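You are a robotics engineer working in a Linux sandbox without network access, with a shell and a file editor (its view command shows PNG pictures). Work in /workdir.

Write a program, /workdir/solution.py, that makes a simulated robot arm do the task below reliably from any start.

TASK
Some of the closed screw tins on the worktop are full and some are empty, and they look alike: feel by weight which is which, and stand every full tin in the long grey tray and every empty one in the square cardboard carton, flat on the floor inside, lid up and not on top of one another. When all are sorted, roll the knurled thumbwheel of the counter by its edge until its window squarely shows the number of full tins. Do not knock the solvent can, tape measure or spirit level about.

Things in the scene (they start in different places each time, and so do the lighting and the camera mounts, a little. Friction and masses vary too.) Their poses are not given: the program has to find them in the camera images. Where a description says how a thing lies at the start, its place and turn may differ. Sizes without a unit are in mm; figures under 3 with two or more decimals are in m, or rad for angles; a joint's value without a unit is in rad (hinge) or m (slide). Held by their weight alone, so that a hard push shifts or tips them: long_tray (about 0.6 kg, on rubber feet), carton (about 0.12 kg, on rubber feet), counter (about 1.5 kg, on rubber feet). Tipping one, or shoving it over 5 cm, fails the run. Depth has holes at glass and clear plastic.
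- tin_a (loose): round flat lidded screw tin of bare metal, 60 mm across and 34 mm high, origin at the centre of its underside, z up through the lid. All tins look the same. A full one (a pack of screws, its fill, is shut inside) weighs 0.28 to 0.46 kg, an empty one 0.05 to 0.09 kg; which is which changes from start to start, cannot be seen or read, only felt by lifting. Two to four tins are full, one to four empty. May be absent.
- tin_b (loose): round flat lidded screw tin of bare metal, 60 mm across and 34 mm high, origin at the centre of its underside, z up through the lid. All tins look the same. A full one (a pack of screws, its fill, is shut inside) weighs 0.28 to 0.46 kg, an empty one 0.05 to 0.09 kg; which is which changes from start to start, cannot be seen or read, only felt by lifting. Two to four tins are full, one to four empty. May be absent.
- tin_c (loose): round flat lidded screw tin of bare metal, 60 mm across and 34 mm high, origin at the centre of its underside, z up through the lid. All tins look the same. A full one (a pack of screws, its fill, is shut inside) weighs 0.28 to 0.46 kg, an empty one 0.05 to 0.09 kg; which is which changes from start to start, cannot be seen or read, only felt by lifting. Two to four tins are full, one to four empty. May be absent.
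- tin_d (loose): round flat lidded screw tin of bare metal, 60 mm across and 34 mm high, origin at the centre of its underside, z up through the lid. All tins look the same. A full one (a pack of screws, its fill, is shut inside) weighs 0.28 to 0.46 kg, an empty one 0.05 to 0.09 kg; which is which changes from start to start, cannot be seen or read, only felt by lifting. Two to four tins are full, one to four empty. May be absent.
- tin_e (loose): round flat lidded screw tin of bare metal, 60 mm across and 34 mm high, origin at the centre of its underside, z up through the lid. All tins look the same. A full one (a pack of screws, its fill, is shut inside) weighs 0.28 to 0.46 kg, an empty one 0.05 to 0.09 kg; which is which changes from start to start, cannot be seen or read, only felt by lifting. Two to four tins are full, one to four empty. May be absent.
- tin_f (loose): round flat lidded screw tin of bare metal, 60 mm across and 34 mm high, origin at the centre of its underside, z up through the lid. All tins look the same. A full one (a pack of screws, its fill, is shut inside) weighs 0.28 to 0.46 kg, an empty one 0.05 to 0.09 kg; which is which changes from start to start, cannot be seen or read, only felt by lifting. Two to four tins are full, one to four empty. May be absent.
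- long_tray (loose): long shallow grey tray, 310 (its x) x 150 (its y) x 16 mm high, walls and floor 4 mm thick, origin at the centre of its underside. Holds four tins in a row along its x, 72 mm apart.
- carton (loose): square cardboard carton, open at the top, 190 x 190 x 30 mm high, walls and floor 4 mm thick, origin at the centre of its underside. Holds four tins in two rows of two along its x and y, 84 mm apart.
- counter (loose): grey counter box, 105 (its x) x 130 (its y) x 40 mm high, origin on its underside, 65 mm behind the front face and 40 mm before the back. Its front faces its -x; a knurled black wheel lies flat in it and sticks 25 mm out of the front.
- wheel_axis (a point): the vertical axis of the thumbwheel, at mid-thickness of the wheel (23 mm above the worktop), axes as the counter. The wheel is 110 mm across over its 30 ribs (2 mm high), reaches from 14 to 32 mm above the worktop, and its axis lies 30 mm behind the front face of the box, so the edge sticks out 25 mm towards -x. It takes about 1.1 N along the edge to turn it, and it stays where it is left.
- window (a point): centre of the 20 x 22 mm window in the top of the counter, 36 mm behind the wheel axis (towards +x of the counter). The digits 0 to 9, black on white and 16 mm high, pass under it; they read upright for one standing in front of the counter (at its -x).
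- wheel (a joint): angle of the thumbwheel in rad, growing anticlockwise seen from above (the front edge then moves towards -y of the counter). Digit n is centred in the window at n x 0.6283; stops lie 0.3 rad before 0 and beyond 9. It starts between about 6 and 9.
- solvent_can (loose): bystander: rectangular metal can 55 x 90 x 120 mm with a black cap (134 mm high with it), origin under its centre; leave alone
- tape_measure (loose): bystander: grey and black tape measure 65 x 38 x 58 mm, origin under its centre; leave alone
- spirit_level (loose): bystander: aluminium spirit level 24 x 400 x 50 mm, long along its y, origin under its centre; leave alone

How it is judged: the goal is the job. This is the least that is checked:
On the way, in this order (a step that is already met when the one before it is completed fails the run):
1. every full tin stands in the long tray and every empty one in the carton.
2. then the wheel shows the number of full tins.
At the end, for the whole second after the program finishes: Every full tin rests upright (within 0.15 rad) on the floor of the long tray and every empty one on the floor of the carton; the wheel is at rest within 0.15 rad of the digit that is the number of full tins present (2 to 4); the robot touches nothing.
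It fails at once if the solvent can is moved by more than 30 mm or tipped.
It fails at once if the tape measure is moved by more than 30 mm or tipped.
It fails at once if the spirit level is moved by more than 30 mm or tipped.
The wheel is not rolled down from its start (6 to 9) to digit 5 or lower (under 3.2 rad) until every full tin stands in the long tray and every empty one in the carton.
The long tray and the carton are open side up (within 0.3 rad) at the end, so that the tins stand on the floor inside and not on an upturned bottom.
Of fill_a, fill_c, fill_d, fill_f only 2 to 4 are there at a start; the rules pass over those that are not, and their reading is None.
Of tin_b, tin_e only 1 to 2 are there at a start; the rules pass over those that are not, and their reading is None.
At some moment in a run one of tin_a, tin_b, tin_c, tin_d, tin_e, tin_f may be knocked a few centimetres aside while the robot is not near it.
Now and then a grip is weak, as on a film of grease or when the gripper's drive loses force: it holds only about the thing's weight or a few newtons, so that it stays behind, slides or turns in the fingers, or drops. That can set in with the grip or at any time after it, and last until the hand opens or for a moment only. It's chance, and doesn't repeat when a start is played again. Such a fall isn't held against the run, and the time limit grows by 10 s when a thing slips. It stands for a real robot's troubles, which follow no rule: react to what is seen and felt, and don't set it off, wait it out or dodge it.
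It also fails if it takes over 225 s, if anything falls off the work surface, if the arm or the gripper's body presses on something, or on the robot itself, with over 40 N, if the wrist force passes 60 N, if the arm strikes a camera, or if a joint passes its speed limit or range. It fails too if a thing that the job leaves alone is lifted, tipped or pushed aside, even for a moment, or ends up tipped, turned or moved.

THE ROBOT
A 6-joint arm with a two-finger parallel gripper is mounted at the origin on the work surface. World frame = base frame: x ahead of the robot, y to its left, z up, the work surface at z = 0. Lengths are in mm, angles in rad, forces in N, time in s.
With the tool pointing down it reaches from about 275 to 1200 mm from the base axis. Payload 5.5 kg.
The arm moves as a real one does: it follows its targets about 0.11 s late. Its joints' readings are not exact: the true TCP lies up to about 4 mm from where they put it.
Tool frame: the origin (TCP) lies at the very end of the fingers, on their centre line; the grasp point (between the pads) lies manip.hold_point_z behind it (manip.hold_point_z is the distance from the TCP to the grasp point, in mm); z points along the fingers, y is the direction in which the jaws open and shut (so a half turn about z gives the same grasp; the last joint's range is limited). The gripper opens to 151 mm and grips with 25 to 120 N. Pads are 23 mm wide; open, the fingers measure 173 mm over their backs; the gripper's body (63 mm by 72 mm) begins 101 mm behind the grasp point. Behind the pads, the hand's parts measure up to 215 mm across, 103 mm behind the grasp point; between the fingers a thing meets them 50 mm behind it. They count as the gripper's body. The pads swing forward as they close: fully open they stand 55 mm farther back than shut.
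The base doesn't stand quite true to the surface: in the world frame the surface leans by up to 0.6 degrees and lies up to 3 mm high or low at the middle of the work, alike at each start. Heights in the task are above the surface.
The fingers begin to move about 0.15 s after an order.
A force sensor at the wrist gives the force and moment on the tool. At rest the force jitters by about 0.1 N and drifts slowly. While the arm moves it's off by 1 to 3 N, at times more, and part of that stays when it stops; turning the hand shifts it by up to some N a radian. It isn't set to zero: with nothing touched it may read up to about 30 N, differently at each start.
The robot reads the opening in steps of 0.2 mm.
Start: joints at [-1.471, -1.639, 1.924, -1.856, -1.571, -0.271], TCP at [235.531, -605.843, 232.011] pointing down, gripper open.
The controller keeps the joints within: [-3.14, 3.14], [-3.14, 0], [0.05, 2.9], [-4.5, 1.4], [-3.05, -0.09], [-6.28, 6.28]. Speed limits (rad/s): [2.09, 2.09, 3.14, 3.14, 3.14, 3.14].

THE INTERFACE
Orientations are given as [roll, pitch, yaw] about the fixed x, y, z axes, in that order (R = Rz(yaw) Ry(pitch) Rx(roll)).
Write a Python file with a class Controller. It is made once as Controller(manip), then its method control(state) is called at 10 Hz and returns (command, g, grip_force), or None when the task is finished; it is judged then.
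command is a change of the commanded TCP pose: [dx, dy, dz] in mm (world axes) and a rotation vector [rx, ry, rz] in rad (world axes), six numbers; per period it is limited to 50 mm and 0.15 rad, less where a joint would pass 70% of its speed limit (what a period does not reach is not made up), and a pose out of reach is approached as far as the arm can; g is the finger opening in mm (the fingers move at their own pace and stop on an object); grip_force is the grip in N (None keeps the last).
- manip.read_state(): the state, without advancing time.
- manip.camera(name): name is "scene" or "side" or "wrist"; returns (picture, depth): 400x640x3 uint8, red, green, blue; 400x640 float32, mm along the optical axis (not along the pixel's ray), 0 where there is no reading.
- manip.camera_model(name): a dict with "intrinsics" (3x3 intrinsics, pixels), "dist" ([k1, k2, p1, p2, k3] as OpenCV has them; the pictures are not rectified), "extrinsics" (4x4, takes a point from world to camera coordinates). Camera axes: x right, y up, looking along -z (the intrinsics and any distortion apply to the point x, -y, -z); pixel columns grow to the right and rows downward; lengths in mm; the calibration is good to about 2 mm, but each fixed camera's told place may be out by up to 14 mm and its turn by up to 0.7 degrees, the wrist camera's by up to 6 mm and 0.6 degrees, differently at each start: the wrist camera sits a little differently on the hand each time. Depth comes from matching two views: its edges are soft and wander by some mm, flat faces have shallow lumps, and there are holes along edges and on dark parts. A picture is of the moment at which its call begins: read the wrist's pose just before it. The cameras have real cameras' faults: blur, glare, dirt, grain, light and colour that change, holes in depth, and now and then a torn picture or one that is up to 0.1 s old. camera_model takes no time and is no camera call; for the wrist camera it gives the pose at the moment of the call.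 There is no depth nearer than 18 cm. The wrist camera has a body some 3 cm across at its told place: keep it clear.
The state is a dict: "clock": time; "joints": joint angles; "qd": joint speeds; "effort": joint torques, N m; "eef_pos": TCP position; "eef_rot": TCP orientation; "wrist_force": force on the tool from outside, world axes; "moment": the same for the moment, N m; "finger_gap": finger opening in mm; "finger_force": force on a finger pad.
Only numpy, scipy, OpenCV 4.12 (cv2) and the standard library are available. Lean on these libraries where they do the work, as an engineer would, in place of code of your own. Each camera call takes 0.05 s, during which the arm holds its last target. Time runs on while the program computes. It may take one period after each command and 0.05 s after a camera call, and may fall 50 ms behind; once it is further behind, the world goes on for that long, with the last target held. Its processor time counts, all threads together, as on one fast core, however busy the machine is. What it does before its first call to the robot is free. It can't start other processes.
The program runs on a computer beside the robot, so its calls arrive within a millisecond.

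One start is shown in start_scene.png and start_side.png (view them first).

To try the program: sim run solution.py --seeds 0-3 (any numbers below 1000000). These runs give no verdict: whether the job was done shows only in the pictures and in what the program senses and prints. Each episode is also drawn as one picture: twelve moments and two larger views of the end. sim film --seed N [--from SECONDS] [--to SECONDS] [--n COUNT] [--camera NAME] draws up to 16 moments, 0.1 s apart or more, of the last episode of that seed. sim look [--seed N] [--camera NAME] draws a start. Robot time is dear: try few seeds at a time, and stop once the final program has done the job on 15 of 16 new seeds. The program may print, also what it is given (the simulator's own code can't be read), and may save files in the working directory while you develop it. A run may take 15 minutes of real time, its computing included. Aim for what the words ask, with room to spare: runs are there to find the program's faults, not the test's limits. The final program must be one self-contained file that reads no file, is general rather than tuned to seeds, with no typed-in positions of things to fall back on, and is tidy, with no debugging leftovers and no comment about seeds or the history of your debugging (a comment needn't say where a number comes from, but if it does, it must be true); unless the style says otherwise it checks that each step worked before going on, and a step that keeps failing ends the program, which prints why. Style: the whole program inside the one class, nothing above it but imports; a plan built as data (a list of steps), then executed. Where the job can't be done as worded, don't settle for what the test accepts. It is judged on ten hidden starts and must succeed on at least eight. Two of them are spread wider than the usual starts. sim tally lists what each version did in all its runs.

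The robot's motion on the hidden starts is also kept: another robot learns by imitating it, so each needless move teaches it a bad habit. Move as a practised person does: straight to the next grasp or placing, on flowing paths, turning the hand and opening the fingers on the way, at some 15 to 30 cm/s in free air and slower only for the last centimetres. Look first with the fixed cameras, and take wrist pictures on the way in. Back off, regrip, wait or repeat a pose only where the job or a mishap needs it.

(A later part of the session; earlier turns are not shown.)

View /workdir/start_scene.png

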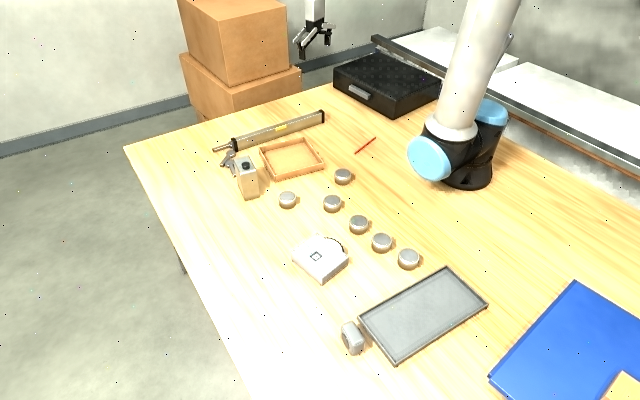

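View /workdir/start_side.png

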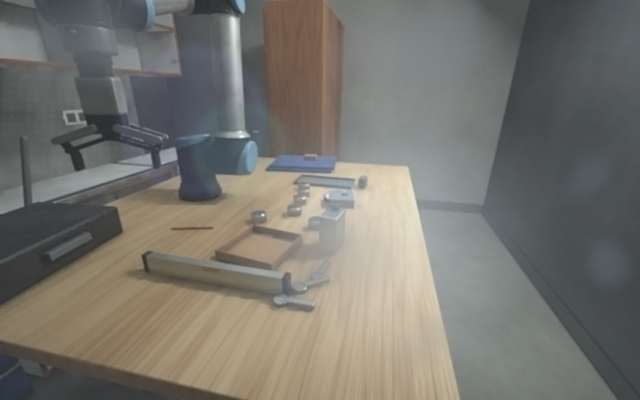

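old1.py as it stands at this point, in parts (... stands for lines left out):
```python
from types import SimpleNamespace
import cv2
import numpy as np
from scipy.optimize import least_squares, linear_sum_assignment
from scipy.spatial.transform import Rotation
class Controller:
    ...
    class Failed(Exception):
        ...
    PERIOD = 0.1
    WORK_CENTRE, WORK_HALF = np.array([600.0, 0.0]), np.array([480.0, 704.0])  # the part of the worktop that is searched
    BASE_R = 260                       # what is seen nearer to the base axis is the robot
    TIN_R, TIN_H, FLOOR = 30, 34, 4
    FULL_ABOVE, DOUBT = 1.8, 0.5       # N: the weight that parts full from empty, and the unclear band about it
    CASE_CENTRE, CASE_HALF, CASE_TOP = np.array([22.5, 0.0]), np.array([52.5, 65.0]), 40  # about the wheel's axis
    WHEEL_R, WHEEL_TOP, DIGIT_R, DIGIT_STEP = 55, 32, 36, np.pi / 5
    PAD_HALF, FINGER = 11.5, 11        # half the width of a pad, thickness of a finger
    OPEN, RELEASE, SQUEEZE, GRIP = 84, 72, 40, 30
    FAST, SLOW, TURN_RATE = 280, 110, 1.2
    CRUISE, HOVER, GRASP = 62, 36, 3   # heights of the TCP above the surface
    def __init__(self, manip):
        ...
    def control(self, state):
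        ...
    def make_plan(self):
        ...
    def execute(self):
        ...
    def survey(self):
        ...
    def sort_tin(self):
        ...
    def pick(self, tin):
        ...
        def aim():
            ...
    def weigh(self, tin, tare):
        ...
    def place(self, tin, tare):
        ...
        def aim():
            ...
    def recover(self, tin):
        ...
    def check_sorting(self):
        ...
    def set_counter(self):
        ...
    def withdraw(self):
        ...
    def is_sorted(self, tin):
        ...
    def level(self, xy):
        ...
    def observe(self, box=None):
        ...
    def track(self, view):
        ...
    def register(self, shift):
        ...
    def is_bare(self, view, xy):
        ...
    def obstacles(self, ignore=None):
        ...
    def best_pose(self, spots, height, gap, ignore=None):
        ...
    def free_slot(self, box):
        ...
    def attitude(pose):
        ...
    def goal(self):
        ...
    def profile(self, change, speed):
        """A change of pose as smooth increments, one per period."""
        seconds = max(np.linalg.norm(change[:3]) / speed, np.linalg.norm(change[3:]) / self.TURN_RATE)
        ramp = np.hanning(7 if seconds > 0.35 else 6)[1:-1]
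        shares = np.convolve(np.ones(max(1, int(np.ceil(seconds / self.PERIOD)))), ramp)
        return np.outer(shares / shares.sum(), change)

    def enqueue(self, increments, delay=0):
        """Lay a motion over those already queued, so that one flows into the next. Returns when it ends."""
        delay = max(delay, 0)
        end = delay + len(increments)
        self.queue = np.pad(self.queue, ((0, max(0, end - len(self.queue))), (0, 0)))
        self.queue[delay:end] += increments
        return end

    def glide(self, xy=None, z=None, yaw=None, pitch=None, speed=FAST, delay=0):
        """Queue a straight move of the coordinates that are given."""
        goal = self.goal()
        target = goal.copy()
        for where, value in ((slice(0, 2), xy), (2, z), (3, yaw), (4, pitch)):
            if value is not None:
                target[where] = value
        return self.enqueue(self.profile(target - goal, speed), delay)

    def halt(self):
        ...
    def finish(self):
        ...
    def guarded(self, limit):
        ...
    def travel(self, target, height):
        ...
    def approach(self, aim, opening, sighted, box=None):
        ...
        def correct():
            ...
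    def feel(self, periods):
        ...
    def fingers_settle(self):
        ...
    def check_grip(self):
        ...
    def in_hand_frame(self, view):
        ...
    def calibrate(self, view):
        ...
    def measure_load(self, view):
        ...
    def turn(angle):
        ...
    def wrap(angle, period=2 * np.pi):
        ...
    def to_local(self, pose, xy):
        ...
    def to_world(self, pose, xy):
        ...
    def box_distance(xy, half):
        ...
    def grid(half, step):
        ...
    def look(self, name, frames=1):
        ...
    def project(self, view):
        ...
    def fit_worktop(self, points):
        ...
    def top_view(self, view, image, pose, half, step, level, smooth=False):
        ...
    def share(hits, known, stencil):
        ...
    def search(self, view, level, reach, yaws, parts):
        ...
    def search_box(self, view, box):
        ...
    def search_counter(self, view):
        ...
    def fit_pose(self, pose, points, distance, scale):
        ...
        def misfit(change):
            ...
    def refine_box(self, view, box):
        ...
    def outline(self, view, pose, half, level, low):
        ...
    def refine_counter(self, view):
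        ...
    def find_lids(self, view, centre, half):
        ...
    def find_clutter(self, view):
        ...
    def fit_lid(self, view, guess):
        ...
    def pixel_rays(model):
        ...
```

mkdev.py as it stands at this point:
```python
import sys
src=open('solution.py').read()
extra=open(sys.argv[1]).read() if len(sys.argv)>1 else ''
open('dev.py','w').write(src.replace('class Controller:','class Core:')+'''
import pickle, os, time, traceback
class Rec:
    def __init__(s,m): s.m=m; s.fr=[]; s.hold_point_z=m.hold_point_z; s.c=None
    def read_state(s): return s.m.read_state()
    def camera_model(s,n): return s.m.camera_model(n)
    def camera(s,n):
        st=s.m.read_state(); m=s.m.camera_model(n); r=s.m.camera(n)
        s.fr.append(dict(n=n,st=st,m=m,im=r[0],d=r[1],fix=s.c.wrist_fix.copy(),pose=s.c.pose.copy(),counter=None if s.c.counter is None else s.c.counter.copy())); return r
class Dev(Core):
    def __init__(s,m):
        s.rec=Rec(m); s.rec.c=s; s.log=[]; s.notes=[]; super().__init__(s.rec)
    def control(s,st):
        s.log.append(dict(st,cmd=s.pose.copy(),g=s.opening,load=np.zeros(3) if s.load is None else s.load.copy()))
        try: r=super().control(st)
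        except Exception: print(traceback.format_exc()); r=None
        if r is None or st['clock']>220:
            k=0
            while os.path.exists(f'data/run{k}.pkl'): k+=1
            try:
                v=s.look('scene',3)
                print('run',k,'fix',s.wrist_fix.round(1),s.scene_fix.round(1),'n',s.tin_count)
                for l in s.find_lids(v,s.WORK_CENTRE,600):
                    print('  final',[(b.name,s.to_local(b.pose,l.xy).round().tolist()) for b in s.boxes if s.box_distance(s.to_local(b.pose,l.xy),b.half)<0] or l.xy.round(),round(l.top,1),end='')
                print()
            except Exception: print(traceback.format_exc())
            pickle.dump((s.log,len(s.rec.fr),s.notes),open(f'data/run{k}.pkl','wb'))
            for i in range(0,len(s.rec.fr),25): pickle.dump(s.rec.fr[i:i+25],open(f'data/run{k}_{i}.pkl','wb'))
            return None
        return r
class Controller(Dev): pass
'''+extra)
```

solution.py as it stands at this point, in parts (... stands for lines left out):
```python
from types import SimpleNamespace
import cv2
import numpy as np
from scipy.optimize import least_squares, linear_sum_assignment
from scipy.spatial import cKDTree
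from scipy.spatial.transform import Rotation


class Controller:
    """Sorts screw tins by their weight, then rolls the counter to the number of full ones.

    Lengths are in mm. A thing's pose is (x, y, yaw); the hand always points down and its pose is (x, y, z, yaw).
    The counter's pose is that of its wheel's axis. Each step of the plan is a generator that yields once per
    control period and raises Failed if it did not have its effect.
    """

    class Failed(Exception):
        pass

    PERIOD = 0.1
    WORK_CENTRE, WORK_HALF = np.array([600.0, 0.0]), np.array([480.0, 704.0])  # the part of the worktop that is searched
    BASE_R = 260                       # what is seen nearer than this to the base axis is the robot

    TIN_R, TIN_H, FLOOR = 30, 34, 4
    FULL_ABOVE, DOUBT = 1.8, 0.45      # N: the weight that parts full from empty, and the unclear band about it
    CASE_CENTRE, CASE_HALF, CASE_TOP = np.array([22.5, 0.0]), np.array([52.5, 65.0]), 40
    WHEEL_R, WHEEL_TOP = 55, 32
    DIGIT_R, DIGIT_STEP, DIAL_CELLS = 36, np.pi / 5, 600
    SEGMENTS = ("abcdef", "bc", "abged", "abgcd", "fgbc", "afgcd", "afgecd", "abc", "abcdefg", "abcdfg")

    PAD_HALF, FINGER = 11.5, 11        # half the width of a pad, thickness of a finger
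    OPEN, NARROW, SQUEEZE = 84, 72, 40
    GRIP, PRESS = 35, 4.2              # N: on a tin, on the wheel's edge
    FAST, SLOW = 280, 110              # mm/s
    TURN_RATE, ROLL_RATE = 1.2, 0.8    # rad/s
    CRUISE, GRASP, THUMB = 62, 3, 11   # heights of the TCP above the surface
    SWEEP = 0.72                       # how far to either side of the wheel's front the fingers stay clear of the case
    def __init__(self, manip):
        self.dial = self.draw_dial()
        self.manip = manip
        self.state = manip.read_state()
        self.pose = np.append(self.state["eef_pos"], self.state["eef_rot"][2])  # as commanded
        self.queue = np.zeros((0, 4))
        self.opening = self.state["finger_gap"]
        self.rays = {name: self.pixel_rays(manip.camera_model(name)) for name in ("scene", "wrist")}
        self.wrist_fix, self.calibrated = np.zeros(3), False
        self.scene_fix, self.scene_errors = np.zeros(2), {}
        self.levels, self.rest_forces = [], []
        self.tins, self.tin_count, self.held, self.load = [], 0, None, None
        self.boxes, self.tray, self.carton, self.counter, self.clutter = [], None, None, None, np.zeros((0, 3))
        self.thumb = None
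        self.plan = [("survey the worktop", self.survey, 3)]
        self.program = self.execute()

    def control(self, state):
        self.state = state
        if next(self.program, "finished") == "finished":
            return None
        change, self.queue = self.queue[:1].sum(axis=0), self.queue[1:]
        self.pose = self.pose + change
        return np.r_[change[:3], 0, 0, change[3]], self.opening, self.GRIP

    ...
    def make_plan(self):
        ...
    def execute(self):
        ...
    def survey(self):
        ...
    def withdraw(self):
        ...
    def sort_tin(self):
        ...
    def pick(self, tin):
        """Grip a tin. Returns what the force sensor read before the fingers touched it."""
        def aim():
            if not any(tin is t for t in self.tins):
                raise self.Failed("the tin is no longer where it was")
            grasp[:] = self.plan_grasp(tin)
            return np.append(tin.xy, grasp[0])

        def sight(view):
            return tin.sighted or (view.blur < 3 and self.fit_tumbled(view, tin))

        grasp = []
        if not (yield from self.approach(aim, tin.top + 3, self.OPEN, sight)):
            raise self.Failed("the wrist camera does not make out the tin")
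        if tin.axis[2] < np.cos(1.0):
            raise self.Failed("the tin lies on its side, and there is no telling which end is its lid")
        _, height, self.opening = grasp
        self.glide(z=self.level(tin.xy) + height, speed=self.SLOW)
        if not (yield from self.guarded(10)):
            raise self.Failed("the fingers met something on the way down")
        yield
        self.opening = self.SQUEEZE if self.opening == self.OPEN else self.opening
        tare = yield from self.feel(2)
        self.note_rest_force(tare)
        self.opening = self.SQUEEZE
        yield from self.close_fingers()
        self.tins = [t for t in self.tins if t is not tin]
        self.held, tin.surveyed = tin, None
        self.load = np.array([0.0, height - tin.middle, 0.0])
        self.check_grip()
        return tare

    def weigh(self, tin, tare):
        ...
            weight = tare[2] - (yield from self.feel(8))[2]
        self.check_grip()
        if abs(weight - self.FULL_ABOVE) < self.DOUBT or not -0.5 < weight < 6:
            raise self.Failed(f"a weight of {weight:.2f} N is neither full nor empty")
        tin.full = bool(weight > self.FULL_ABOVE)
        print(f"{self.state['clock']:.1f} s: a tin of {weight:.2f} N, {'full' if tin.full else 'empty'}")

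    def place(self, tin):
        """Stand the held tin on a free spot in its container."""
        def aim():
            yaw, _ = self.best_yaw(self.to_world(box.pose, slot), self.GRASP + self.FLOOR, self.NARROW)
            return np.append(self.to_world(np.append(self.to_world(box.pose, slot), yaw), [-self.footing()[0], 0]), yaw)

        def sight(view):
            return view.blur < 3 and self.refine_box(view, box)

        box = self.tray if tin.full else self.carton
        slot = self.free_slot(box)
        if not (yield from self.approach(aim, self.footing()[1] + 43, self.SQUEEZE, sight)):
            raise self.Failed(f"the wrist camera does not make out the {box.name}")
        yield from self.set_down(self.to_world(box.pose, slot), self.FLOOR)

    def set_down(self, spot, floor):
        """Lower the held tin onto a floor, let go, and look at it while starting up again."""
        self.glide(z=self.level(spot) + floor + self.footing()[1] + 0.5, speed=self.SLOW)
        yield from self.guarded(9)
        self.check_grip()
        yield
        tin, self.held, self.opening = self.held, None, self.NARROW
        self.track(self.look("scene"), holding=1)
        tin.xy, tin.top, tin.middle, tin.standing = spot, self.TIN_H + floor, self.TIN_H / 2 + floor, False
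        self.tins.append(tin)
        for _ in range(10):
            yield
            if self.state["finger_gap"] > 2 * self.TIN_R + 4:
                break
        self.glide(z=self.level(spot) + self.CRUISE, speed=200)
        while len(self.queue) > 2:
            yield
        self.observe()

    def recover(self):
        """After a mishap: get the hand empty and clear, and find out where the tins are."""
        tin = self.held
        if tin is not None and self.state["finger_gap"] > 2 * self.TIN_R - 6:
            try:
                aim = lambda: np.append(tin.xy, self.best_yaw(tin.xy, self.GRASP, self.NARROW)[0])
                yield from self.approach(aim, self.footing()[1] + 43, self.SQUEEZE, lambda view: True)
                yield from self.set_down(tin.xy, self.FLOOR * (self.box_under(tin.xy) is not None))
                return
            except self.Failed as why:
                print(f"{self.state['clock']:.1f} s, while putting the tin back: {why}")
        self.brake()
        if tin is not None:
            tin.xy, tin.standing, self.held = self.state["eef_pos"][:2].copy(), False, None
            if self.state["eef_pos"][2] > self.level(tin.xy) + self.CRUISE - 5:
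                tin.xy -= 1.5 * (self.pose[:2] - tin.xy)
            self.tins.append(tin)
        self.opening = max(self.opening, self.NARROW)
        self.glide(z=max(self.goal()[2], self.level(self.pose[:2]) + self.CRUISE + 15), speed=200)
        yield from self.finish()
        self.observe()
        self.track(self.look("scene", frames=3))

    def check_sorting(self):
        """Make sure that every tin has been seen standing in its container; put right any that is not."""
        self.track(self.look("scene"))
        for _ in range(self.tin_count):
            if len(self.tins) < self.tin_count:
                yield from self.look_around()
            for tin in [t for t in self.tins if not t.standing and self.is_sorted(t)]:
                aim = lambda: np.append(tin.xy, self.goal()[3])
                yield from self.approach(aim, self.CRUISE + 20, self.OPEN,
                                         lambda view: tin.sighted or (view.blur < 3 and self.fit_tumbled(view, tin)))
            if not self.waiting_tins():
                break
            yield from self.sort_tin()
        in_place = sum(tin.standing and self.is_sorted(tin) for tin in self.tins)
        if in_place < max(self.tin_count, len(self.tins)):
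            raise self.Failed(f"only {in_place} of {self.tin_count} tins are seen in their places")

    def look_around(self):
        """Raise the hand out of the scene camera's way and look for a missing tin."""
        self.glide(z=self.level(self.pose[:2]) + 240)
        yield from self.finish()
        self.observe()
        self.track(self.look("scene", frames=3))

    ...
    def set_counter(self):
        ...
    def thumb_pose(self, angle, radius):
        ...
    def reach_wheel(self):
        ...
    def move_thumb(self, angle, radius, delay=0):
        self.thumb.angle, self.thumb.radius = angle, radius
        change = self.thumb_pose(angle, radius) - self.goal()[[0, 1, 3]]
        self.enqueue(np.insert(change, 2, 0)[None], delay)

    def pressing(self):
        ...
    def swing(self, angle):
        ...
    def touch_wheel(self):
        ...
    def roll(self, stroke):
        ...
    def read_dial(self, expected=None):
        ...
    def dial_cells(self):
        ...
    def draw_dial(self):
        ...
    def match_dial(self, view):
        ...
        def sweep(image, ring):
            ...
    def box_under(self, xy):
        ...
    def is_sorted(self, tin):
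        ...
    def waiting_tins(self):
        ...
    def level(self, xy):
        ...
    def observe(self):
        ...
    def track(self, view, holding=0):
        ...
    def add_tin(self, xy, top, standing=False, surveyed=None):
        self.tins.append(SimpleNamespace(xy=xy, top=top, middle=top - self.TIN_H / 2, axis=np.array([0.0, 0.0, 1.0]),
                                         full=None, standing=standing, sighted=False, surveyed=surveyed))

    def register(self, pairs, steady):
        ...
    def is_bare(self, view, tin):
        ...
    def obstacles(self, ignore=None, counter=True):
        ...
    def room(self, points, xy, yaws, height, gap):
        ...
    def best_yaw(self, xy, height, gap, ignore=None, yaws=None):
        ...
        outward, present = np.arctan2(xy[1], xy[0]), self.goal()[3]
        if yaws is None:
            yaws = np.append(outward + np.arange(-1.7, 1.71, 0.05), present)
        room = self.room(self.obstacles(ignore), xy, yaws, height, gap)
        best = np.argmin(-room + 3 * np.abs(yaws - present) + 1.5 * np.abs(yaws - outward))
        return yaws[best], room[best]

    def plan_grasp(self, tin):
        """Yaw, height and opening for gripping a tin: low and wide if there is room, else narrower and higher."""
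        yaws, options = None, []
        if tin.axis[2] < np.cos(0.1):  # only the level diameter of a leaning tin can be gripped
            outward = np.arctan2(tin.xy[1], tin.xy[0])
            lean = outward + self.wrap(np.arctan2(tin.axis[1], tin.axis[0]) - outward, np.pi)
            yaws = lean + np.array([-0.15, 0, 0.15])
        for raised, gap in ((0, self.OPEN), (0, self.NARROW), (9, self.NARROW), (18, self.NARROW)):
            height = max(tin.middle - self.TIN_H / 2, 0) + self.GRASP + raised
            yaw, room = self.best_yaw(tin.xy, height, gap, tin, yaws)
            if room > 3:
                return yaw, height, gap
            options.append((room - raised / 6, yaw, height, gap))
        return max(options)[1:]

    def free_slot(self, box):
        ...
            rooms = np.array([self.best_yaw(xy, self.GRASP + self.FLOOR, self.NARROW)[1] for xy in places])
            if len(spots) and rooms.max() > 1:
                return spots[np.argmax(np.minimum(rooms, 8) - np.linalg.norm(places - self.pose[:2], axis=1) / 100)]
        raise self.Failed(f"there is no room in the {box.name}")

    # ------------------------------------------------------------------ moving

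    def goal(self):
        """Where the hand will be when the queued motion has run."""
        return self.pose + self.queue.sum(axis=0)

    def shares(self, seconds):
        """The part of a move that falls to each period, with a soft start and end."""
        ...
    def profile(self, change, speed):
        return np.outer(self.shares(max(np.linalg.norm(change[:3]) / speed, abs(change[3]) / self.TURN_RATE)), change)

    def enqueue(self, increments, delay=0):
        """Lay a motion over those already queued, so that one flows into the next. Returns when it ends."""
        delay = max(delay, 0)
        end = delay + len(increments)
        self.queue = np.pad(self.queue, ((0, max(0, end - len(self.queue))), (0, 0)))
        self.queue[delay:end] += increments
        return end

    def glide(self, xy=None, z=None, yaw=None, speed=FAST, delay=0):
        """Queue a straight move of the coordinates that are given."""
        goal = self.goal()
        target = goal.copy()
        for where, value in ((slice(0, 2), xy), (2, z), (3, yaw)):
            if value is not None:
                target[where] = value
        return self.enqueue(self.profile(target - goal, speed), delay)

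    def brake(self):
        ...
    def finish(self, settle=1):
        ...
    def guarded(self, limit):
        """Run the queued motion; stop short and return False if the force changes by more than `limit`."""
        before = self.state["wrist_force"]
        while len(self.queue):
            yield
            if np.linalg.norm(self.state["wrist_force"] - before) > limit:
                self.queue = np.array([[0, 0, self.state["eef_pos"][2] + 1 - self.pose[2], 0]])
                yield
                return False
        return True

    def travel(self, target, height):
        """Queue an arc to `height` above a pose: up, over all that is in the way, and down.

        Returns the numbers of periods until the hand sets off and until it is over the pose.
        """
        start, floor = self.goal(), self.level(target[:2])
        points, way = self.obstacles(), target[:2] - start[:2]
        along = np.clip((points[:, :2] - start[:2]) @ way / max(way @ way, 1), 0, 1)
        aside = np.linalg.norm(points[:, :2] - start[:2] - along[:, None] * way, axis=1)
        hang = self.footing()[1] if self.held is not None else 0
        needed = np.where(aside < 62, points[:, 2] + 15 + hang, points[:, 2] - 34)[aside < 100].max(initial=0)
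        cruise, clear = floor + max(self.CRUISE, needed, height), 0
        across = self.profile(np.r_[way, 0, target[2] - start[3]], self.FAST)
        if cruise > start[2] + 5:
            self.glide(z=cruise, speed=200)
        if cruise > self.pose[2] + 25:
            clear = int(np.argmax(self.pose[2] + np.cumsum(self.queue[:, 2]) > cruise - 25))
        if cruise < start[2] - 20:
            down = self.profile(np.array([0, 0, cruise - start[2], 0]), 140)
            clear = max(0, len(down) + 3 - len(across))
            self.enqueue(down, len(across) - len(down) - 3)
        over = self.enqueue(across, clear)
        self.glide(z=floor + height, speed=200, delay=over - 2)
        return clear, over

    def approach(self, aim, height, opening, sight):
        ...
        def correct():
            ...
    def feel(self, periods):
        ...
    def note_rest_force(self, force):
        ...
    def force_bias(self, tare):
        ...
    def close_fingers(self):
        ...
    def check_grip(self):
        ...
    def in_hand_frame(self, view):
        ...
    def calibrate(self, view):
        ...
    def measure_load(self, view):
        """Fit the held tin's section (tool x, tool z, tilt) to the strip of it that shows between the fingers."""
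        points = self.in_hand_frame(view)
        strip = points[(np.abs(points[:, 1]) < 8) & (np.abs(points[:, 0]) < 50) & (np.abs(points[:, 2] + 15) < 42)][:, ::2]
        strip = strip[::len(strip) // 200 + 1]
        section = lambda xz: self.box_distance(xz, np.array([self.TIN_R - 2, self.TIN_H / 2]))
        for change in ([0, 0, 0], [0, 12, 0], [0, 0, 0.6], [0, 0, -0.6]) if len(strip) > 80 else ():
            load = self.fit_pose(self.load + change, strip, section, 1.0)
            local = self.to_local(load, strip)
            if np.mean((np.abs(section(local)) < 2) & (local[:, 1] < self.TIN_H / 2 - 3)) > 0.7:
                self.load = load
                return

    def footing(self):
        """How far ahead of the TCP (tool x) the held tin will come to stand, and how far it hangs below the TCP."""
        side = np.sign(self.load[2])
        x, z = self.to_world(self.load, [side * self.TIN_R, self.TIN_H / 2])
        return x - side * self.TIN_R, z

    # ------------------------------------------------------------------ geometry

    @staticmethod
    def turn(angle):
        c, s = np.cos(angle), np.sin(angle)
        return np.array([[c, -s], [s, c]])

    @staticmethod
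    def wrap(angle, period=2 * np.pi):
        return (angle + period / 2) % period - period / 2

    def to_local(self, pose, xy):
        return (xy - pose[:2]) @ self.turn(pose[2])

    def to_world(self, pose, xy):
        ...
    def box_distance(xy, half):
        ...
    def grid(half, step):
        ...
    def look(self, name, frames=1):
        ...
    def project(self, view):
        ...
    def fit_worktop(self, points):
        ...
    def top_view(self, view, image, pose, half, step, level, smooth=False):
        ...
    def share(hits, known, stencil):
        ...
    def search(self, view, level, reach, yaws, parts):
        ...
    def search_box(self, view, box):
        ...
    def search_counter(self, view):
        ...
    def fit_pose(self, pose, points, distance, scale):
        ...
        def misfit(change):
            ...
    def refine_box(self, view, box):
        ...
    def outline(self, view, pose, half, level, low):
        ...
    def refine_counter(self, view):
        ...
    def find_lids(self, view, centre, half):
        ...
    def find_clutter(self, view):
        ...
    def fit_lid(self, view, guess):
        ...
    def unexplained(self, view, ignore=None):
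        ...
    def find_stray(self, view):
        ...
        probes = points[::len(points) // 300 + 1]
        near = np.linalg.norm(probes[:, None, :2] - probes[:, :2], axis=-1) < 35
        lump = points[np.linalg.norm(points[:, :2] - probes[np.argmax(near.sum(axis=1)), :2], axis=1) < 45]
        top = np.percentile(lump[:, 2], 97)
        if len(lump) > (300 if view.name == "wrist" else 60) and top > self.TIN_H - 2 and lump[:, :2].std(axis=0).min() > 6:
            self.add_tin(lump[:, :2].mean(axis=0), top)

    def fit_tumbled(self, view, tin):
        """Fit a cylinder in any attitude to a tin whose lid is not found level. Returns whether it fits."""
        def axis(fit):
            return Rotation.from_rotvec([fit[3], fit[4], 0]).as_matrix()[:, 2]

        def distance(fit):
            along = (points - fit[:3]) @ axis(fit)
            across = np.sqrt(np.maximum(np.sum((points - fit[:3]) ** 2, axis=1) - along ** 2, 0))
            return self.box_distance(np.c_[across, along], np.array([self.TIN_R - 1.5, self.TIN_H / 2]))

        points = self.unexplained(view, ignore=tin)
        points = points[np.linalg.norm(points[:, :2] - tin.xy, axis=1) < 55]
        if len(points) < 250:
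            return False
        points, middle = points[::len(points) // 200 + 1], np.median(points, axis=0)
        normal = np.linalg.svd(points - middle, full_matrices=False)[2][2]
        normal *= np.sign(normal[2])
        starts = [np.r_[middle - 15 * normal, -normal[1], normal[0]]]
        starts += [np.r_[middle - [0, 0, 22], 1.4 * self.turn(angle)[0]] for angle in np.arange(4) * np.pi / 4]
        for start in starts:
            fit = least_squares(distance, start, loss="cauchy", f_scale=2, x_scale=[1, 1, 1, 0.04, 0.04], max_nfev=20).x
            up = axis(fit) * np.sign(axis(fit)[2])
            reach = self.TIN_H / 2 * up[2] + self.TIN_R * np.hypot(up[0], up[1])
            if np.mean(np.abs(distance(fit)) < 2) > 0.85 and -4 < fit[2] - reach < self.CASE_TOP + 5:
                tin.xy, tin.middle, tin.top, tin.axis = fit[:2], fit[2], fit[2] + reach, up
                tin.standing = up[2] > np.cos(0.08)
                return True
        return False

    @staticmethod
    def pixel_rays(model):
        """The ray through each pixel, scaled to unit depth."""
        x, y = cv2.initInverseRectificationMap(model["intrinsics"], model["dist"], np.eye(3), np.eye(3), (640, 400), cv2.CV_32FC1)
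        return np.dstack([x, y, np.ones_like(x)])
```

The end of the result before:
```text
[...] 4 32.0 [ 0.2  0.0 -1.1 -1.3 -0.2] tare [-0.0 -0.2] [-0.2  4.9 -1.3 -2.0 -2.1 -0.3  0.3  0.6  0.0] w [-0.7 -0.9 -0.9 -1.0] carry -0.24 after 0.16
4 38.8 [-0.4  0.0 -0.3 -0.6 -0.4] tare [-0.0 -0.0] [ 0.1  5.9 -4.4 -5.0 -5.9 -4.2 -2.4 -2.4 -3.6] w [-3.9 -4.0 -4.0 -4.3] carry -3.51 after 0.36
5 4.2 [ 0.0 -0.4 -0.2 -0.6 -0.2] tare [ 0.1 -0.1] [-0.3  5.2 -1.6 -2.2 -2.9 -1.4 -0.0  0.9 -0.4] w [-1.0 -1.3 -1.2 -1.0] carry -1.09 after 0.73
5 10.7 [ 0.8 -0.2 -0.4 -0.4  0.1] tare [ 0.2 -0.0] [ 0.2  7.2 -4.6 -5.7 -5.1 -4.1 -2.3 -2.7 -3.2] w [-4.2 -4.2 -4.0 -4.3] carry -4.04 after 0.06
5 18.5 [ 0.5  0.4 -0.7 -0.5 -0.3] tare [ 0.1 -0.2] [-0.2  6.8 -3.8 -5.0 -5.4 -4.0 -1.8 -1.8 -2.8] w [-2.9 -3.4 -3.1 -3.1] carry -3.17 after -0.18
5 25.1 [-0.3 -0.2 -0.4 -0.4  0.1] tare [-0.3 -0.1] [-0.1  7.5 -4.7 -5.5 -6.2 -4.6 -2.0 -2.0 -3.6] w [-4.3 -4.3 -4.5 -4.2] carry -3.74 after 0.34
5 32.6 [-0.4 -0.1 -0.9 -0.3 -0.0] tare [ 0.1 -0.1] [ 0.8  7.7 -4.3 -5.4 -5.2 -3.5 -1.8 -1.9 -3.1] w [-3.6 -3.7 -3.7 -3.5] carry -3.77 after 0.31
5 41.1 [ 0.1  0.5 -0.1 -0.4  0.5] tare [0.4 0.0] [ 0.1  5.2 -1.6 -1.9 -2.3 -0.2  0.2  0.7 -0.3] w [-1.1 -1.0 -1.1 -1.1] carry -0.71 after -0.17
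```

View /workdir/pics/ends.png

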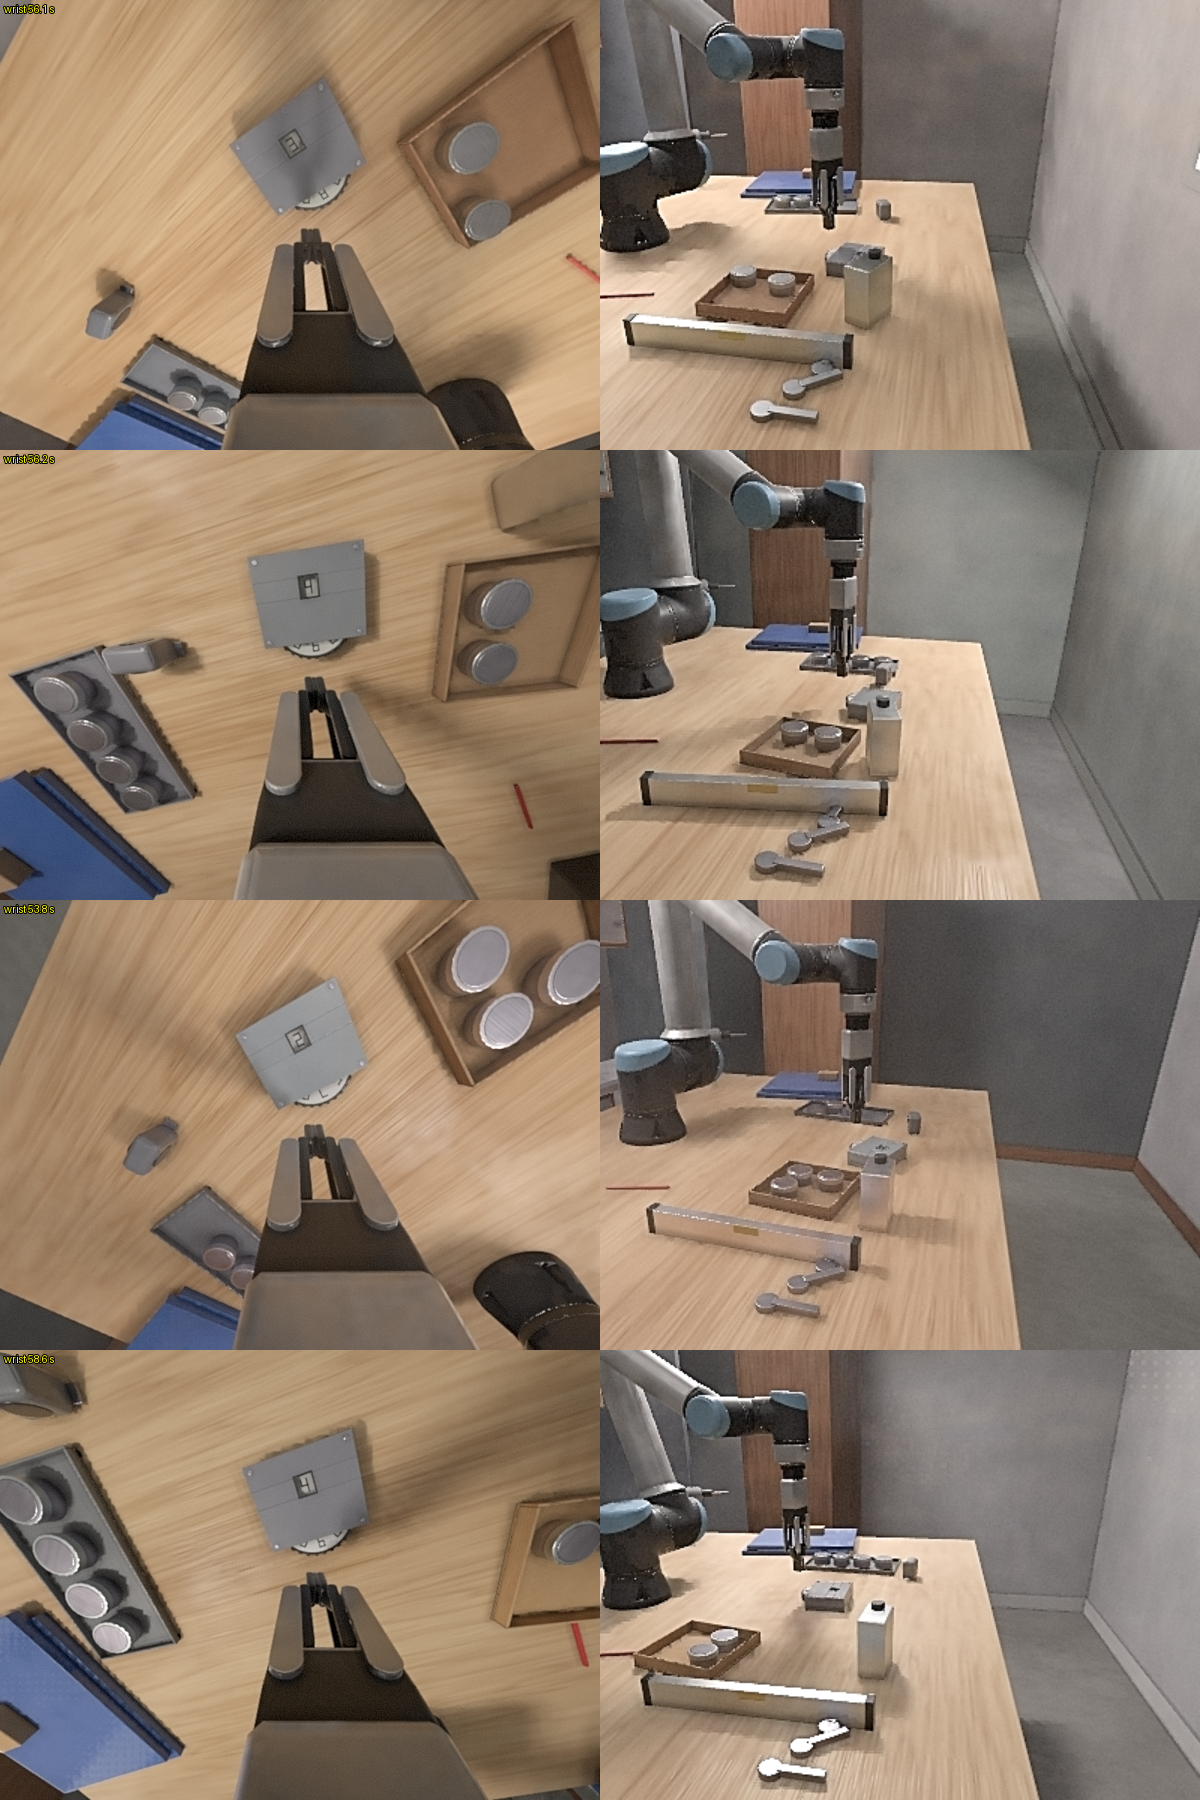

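```bash
cd /workdir; sed -i 's/FULL_ABOVE, DOUBT = 1.8, 0.45 /FULL_ABOVE, DOUBT = 2.0, 0.35 /' solution.py; cat > drop.py <<'E'
class Controller(Dev):
    n=0; left=None; burst=0; rng=np.random.default_rng()
    def place(s,tin):
        s.n+=1
        if s.n%2 and s.n<12:
            box=s.tray if tin.full else s.carton
            s.left=s.rng.uniform(20,max(40,np.linalg.norm(box.pose[:2]-s.pose[:2])-30)); s.start=s.pose[:2].copy()
        yield from super().place(tin)
    def recover(s):
        s.left=None
        yield from super().recover()
        print('   after recover',[(*t.xy.round().tolist(),round(t.top),t.standing,t.full) for t in s.tins if not (t.standing and t.surveyed is not None)],len(s.tins),s.tin_count)
    def fit_tumbled(s,v,t):
        r=super().fit_tumbled(v,t); print('   tumbled',round(s.state['clock'],1),r,t.xy.round(),round(t.top),t.axis.round(2)); return r
    def control(s,st):
        r=super().control(st)
        if r is None: return r
        if s.left is not None and s.held is not None and np.linalg.norm(s.pose[:2]-s.start)>s.left-30:
            s.burst=2; s.left=None; print('   DROP',round(st['clock'],1),s.pose.round())
        if s.burst: s.burst-=1; return r[0],63,r[2]
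        return r
E
python3 mkdev.py drop.py; sim run dev.py --seeds 6,7
```

```text
seed 6: ran (77.31 s, 0.86 s of it while the program computed)
  peaks (forces smoothed over 0.04 s; joint_speed as a share of its limit): {'wrist_N': 12.03, 'joint_speed': 0.46}
  printed:
    6.4 s: a tin of 0.57 N, empty
       DROP 6.8 [ 550. -168.   61.   -1.]
       after recover [(558.0, -162.0, 34, True, False)] 5 5
    7.8 s, sort tin 1: the tin has slipped from the fingers
    11.4 s: a tin of 0.47 N, empty
    17.6 s: a tin of 4.42 N, full
       DROP 18.6 [477. 228.  61.  -1.]
       after recover [(570.0, -267.0, 39, True, False), (476.0, 236.0, 34, True, True)] 5 5
    19.7 s, sort tin 2: the tin has slipped from the fingers
    24.3 s: a tin of 4.35 N, full
    31.0 s: a tin of 4.42 N, full
       DROP 31.4 [457. 249.  61.   0.]
       after recover [(570.0, -267.0, 39, True, False), (485.0, 348.0, 38, True, True), (447.0, 255.0, 49, False, None)] 5 5
    32.4 s, sort tin 3: the tin has slipped from the fingers
       tumbled 33.5 True [442. 247.] 51 [ 0.   -0.31  0.95]
       tumbled 34.9 True [441. 247.] 50 [-0.02 -0.29  0.96]
    37.3 s: a tin of 4.54 N, full
    44.2 s: a tin of 3.74 N, full
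       DROP 44.5 [439. 125.  61.   1.]
       after recover [(570.0, -266.0, 39, True, False), (484.0, 347.0, 38, True, True), (408.0, 348.0, 38, True, True)] 5 5
    45.5 s, sort tin 4: the tin has slipped from the fingers
    48.8 s: a tin of 3.84 N, full
    55.9 s: a tin of 3.98 N, full
       DROP 56.5 [477. 189.  60.   0.]
       after recover [(570.0, -266.0, 39, True, False), (484.0, 347.0, 38, True, True), (409.0, 348.0, 38, True, True), (342.0, 352.0, 39, True, True), (425.0, 215.0, 34, True, True)] 5 5
    57.5 s, sort tin 5: the tin has slipped from the fingers
    60.7 s: a tin of 4.03 N, full
    67.7 s: the counter shows 7.42 and is to show 4
    74.7 s: the counter shows 4.03
    Done.
    run 6 fix [-0.4 -2.7  3.3] [-15.8  -7.9] n 5
      final [('tray', [102.0, -3.0])] 37.1  final [('carton', [42.0, 41.0])] 37.4  final [('tray', [27.0, -7.0])] 38.1  final [('tray', [-111.0, -8.0])] 37.1  final [('tray', [-43.0, -5.0])] 39.6
seed 7: stopped at 34.45 s: the force at the wrist passed 60 N (34.45 s, 0.29 s of it while the program computed)
  peaks (forces smoothed over 0.04 s; joint_speed as a share of its limit): {'wrist_N': 67.97, 'joint_speed': 0.44}
  printed:
    5.6 s: a tin of 1.01 N, empty
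       DROP 6.1 [ 539. -238.   61.   -1.]
       after recover [(536.0, -249.0, 38, True, False)] 5 5
    7.2 s, sort tin 1: the tin has slipped from the fingers
    11.1 s: a tin of 3.42 N, full
    18.3 s: a tin of 3.82 N, full
       DROP 18.8 [522. 163.  61.  -0.]
       after recover [(536.0, -250.0, 38, True, False), (463.0, 294.0, 38, True, True), (524.0, 183.0, 34, True, True)] 5 5
    19.8 s, sort tin 2: the tin has slipped from the fingers
    24.4 s: a tin of 4.10 N, full
    31.2 s: a tin of 0.93 N, empty
       DROP 32.1 [ 455. -194.   61.    1.]
       after recover [(535.0, -247.0, 38, True, False), (459.0, 292.0, 38, True, True), (534.0, 290.0, 38, True, True), (458.0, -220.0, 34, False, False)] 5 5
    33.1 s, sort tin 3: the tin has slipped from the fingers
       tumbled 34.1 True [ 446. -184.] 60 [-0.16  0.99  0.02]
seed 6 drawn, picture: /workdir/pics/film_19_6.png
seed 7 drawn, picture: /workdir/pics/film_19_7.png
2 run
```

```bash
cd /workdir; sim film --seed 7 --from 31.9 --to 34.4 --n 12 --camera wrist
```

```text
picture: /workdir/pics/part_1_7.png
```

View /workdir/pics/part_1_7.png

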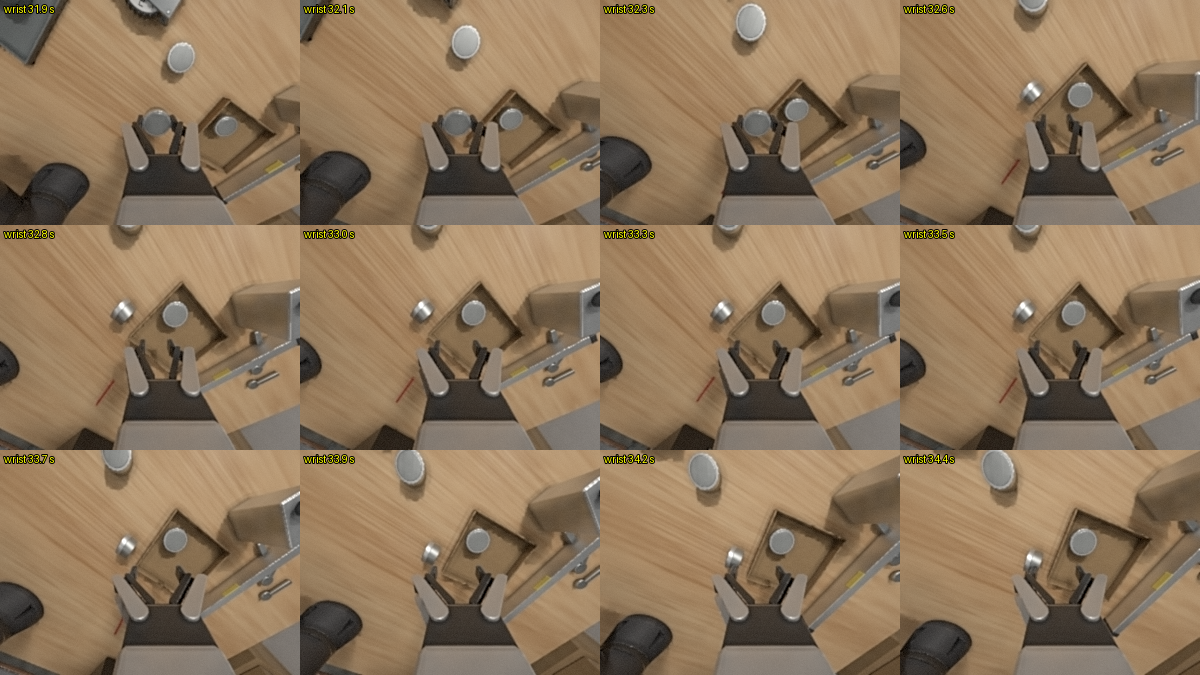

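```bash
cd /workdir; python3 - <<'E'
s=open('solution.py').read()
def rep(a,b,n=1):
    global s
    assert s.count(a)==n,(a,s.count(a)); s=s.replace(a,b)
def between(a,b,new):
    global s
    i=s.index(a);j=s.index(b,i);s=s[:i]+new+s[j:]
rep("A thing's pose is (x, y, yaw); the hand always points down and its pose is (x, y, z, yaw).\n    The counter's pose is that of its wheel's axis. Each step of the plan is a generator that yields once per\n    control period and raises Failed if it did not have its effect.",
    "A thing's pose is (x, y, yaw), the counter's being that of its wheel's axis. The hand's\n    pose is (x, y, z, yaw, pitch); it points down at pitch 0. Each step of the plan is a generator that yields\n    once per control period and raises Failed if it did not have its effect.")
rep('''np.append(self.state["eef_pos"], self.state["eef_rot"][2])  # as commanded
        self.queue = np.zeros((0, 4))''','''np.r_[self.state["eef_pos"], self.state["eef_rot"][2], 0]  # as commanded
        self.queue = np.zeros((0, 5))''')
rep('''        self.pose = self.pose + change
        return np.r_[change[:3], 0, 0, change[3]], self.opening, self.GRIP''','''        before, self.pose = self.pose, self.pose + change
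        turn = self.attitude(self.pose) * self.attitude(before).inv()
        return np.r_[change[:3], turn.as_rotvec()], self.opening, self.GRIP''')
rep("    TIN_R, TIN_H, FLOOR = 30, 34, 4\n","    TIN_R, TIN_H, FLOOR = 30, 34, 4\n    BODY_R, LID_H = 28, 9              # below its lid a tin is a little narrower\n")
rep("self.tins, self.tin_count, self.held, self.load = [], 0, None, None","self.tins, self.tin_count, self.held, self.load, self.dropped = [], 0, None, None, None")
rep("    def goal(self):",'''    @staticmethod
    def attitude(pose):
        return Rotation.from_euler("xyz", [np.pi, pose[4], pose[3]])

    def goal(self):''')
rep("abs(change[3]) / self.TURN_RATE","np.linalg.norm(change[3:]) / self.TURN_RATE")
rep("yaw=None, speed=FAST","yaw=None, pitch=None, speed=FAST");rep("(2, z), (3, yaw))","(2, z), (3, yaw), (4, pitch))")
rep("+ 1 - self.pose[2], 0]])","+ 1 - self.pose[2], 0, 0]])")
rep("np.r_[way, 0, target[2] - start[3]]","np.r_[way, 0, target[2] - start[3], 0]")
rep("np.array([0, 0, cruise - start[2], 0])","np.array([0, 0, cruise - start[2], 0, 0])")
rep('''        change = self.thumb_pose(angle, radius) - self.goal()[[0, 1, 3]]
        self.enqueue(np.insert(change, 2, 0)[None], delay)''','''        dx, dy, turn = self.thumb_pose(angle, radius) - self.goal()[[0, 1, 3]]
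        self.enqueue(np.array([[dx, dy, 0, turn, 0]]), delay)''')
rep("self.approach(aim, tin.top + 3, self.OPEN, sight)","self.approach(aim, tin.top + (3 if tin.standing else 14), self.OPEN, sight)")
rep('''        if tin.axis[2] < np.cos(1.0):
            raise self.Failed("the tin lies on its side, and there is no telling which end is its lid")
''','')
rep("self.load = np.array([0.0, height - tin.middle, 0.0])","lean = np.arctan2(tin.axis[:2] @ self.turn(self.pose[3])[:, 0], tin.axis[2])\n        self.load = np.array([0.0, height - tin.middle, lean])")
between("    def place(self, tin):","    def check_sorting",'''    def place(self, tin):
        """Stand the held tin on a free spot in its container."""
        box = self.tray if tin.full else self.carton
        slot = self.free_slot(box)
        yield from self.set_down(lambda: self.to_world(box.pose, slot), self.FLOOR,
                                 lambda view: view.blur < 3 and self.refine_box(view, box))

    def set_down(self, spot, floor, sight):
        """Carry the held tin to `spot()`, lower it onto the floor there, let go, and look at it while rising."""
        def aim():
            pitch = self.righting_pitch()
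            yaws = self.leaning_yaws(spot(), pitch) if pitch else None
            yaw, _ = self.best_yaw(spot(), self.GRASP + floor, self.NARROW, yaws=yaws)
            return np.append(spot() - self.footing(pitch)[0] * self.turn(yaw)[:, 0], yaw)

        if not (yield from self.approach(aim, self.footing()[1] + 43, self.SQUEEZE, sight)):
            raise self.Failed("the wrist camera does not make out the container")
        if pitch := self.righting_pitch():
            self.glide(pitch=pitch)
            yield from self.finish()
        self.glide(z=self.level(spot()) + floor + self.footing(pitch)[1] + 0.5, speed=self.SLOW)
        yield from self.guarded(9)
        self.check_grip()
        yield
        tin, self.held, self.opening = self.held, None, self.NARROW
        self.track(self.look("scene"), holding=1)
        tin.xy, tin.top, tin.middle, tin.standing = spot(), self.TIN_H + floor, self.TIN_H / 2 + floor, False
        self.tins.append(tin)
        for _ in range(10):
            yield
            if self.state["finger_gap"] > 2 * self.TIN_R + 4:
                break
        self.glide(z=self.level(tin.xy) + self.CRUISE, speed=200)
        if pitch:
            self.glide(pitch=0, delay=3)
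            yield from self.finish()
        while len(self.queue) > 2:
            yield
        self.observe()

    def recover(self):
        """After a mishap: get the hand empty and clear, and find out where the tins are."""
        if self.held is not None and self.state["finger_gap"] > 2 * self.TIN_R - 6:
            spot = self.held.xy
            try:
                yield from self.set_down(lambda: spot, self.FLOOR * (self.box_under(spot) is not None), lambda view: True)
                return
            except self.Failed as why:
                print(f"{self.state['clock']:.1f} s, while putting the tin back: {why}")
        self.brake()
        self.dropped, self.held = self.held, None
        self.opening = max(self.opening, self.NARROW)
        self.glide(z=max(self.goal()[2], self.level(self.pose[:2]) + self.CRUISE + 20), pitch=0, speed=200)
        yield from self.finish()
        self.look_for_tins()
        if len(self.tins) < self.tin_count:
            yield from self.look_around()

''')
between("    def look_around(self):","    # -------",'''    def look_for_tins(self):
        view = self.look("wrist")
        for box in self.boxes:
            if np.linalg.norm(box.pose[:2] - self.pose[:2]) < 160:
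                self.refine_box(view, box)
        self.track(view)
        self.track(self.look("scene", frames=3))

    def look_around(self):
        """Draw the hand up and back, so that both cameras see what lies beneath it."""
        self.glide(xy=self.goal()[:2] - 50 * self.turn(self.pose[3])[:, 0], z=self.level(self.pose[:2]) + 230)
        yield from self.finish()
        self.look_for_tins()

''')
rep('''        self.tins.append(SimpleNamespace(xy=xy, top=top, middle=top - self.TIN_H / 2, axis=np.array([0.0, 0.0, 1.0]),
                                         full=None, standing=standing, sighted=False, surveyed=surveyed))
''','''        """Take up a newly seen tin; the first one after a drop is the dropped one."""
        full, self.dropped = self.dropped and self.dropped.full, None
        self.tins.append(SimpleNamespace(xy=xy, top=top, middle=top - self.TIN_H / 2, axis=np.array([0.0, 0.0, 1.0]),
                                         full=full, standing=standing, sighted=False, surveyed=surveyed))
''')
rep("    def plan_grasp(self, tin):",'''    def leaning_yaws(self, xy, pitch):
        """The yaws at which the pitched hand leans neither towards the robot nor over anything tall."""
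        outward, tall = np.arctan2(xy[1], xy[0]), self.clutter[self.clutter[:, 2] > 65, :2]
        yaws = []
        for yaw in outward + np.arange(-2.4, 2.41, 0.05):
            lean = yaw + np.pi * (pitch < 0)
            over = self.box_distance(self.to_local(np.append(xy, lean), tall) - [130, 0], np.array([130, 85]))
            if np.cos(lean - outward) > 0 and not np.any(over < 0):
                yaws.append(yaw)
        if not yaws:
            raise self.Failed("there is no room to stand the tin up")
        return np.array(yaws)

    def plan_grasp(self, tin):''')
between("    def footing(self):","    # -------",'''    def righting_pitch(self):
        """The pitch that brings a steeply held tin so near upright that, let go, it falls flat."""
        return -np.sign(self.load[2]) * min(abs(self.load[2]) - 0.3, 1.0) if abs(self.load[2]) > 0.65 else 0

    def footing(self, pitch=0):
        """How far ahead of the TCP the held tin will come to stand, and how far it hangs below the TCP."""
        load = np.append(self.turn(pitch) @ self.load[:2], self.load[2] + pitch)
        side = np.sign(load[2])
        ahead, below = self.to_world(load, [side * self.BODY_R, self.TIN_H / 2])
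        return ahead - side * self.BODY_R, below

''')
rep("np.array([self.TIN_R - 2, self.TIN_H / 2]))","np.array([self.BODY_R, self.TIN_H / 2]))")
rep('''            if np.mean((np.abs(section(local)) < 2) & (local[:, 1] < self.TIN_H / 2 - 3)) > 0.7:
''','''            facing = (local - load[:2] * 0) @ self.turn(load[2])[1] < 8  # the camera sees only the upper side
            if np.mean((np.abs(section(local)) < 2.5) & facing) > 0.7:
'''.replace("(local - load[:2] * 0) @ self.turn(load[2])[1] < 8","strip[:, 1] < load[1] + 12"))
between("    def fit_tumbled(self","    @staticmethod\n    def pixel_rays",'''    def fit_tumbled(self, view, tin):
        """Fit a lidded cylinder in any attitude to a tin whose lid is not found level. Returns whether it fits."""
        def axis(fit):
            return Rotation.from_rotvec([fit[3], fit[4], 0]).as_matrix()[:, 2]

        def distance(fit, lid_end):
            along = lid_end * (points - fit[:3]) @ axis(fit)
            across = np.sqrt(np.maximum(np.sum((points - fit[:3]) ** 2, axis=1) - along ** 2, 0))
            body = self.box_distance(np.c_[across, along], np.array([self.BODY_R, self.TIN_H / 2]))
            lid = self.box_distance(np.c_[across, along - (self.TIN_H - self.LID_H) / 2], np.array([self.TIN_R, self.LID_H / 2]))
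            return np.minimum(body, lid)

        def solve(start, lid_end):
            return least_squares(distance, start, args=(lid_end,), loss="cauchy", f_scale=1.5, x_scale=[1, 1, 1, 0.04, 0.04], max_nfev=20)

        points = self.unexplained(view, ignore=tin)
        points = points[np.linalg.norm(points[:, :2] - tin.xy, axis=1) < 55]
        if len(points) < 250:
            return False
        points, middle = points[::len(points) // 600 + 1], np.median(points, axis=0)
        normal = np.linalg.svd(points - middle, full_matrices=False)[2][2]
        normal *= np.sign(normal[2])
        starts = [np.r_[middle - 15 * normal, -normal[1], normal[0]]]
        starts += [np.r_[middle - [0, 0, 22], 1.4 * self.turn(angle)[0]] for angle in np.arange(4) * np.pi / 4]
        for start in starts:
            fit, lid_end = solve(start, 1), 1
            if abs(axis(fit.x)[2]) > 0.4:
                lid_end = np.sign(axis(fit.x)[2])
            elif (turned := solve(fit.x, -1)).cost < fit.cost:
                fit, lid_end = turned, -1
            up = lid_end * axis(fit.x)
            reach = self.TIN_H / 2 * abs(up[2]) + self.TIN_R * np.hypot(up[0], up[1])
            if np.mean(np.abs(fit.fun) < 2) > 0.85 and -5 < fit.x[2] - reach < self.CASE_TOP + 5:
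                tin.xy, tin.middle, tin.top, tin.axis = fit.x[:2], fit.x[2], fit.x[2] + reach, up
                tin.standing = up[2] > np.cos(0.08)
                return True
        return False

''')
open('solution.py','w').write(s)
E
cat > tip.py <<'E'
exec_drop=None
class Controller(Dev):
    n=0
    def place(s,tin):
        s.n+=1
        if s.n in (1,3,5):
            p={1:1.15,3:-1.15,5:1.15}[s.n]
            out=np.arctan2(s.pose[1],s.pose[0])
            spot=np.array([380.,40.])
            y=out*0+{1:.3,3:1.75,5:-1.2}[s.n]
            s.glide(xy=spot,yaw=y,z=75); yield from s.finish()
            s.glide(pitch=p); yield from s.finish()
            s.glide(z=s.level(spot)+s.footing(p)[1]+2,speed=80); yield from s.finish()
            s.opening=84
            for i in range(8): yield
            print('   TIPPED, lid towards',(np.sign(p)*s.turn(y)[:,0]).round(2))
            s.glide(z=100); yield from s.finish(); s.opening=40
            s.glide(pitch=0); yield from s.finish(); s.check_grip()
        yield from super().place(tin)
    def recover(s):
        yield from super().recover()
        print('   after recover',[(*t.xy.round().tolist(),round(t.top),t.standing,t.full) for t in s.tins if not (t.standing and t.surveyed is not None)],len(s.tins),s.tin_count)
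    def fit_tumbled(s,v,t):
        r=super().fit_tumbled(v,t); print('   tumbled',round(s.state['clock'],1),r,t.xy.round(),round(t.top),t.axis.round(2)); return r
    def set_down(s,*a):
        print('   load',s.load.round(2)); yield from super().set_down(*a); print('   load',s.load.round(2),[(*t.xy.round().tolist(),round(t.top),t.standing) for t in s.tins[-1:]])
E
python3 - <<'E'
s=open('mkdev.py').read()
s=s.replace("        if r is None or st['clock']>220:","        if r is None or st['clock']>220 or np.linalg.norm(st['wrist_force']-s.log[0]['wrist_force'])>40:")
open('mkdev.py','w').write(s)
E
python3 mkdev.py tip.py; sim run dev.py --seeds 4
```

```text
seed 4: stopped at 34.13 s: the force at the wrist passed 60 N (34.13 s, 0.34 s of it while the program computed)
  peaks (forces smoothed over 0.04 s; joint_speed as a share of its limit): {'wrist_N': 68.33, 'joint_speed': 0.47}
  printed:
    5.6 s: a tin of 0.64 N, empty
       TIPPED, lid towards [0.96 0.3 ]
       after recover [(410.0, 52.0, 60, False, False)] 5 5
    13.5 s, sort tin 1: the tin has slipped from the fingers
       tumbled 14.7 True [408.  50.] 60 [0.98 0.19 0.  ]
    17.4 s: a tin of 0.65 N, empty
       load [  0.87 -13.43   1.55]
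       load [  0.82 -12.56   1.56] [(529.0, -199.0, 38, True)]
    27.7 s: a tin of 0.56 N, empty
seed 4 drawn, picture: /workdir/pics/film_20_4.png
1 run
```

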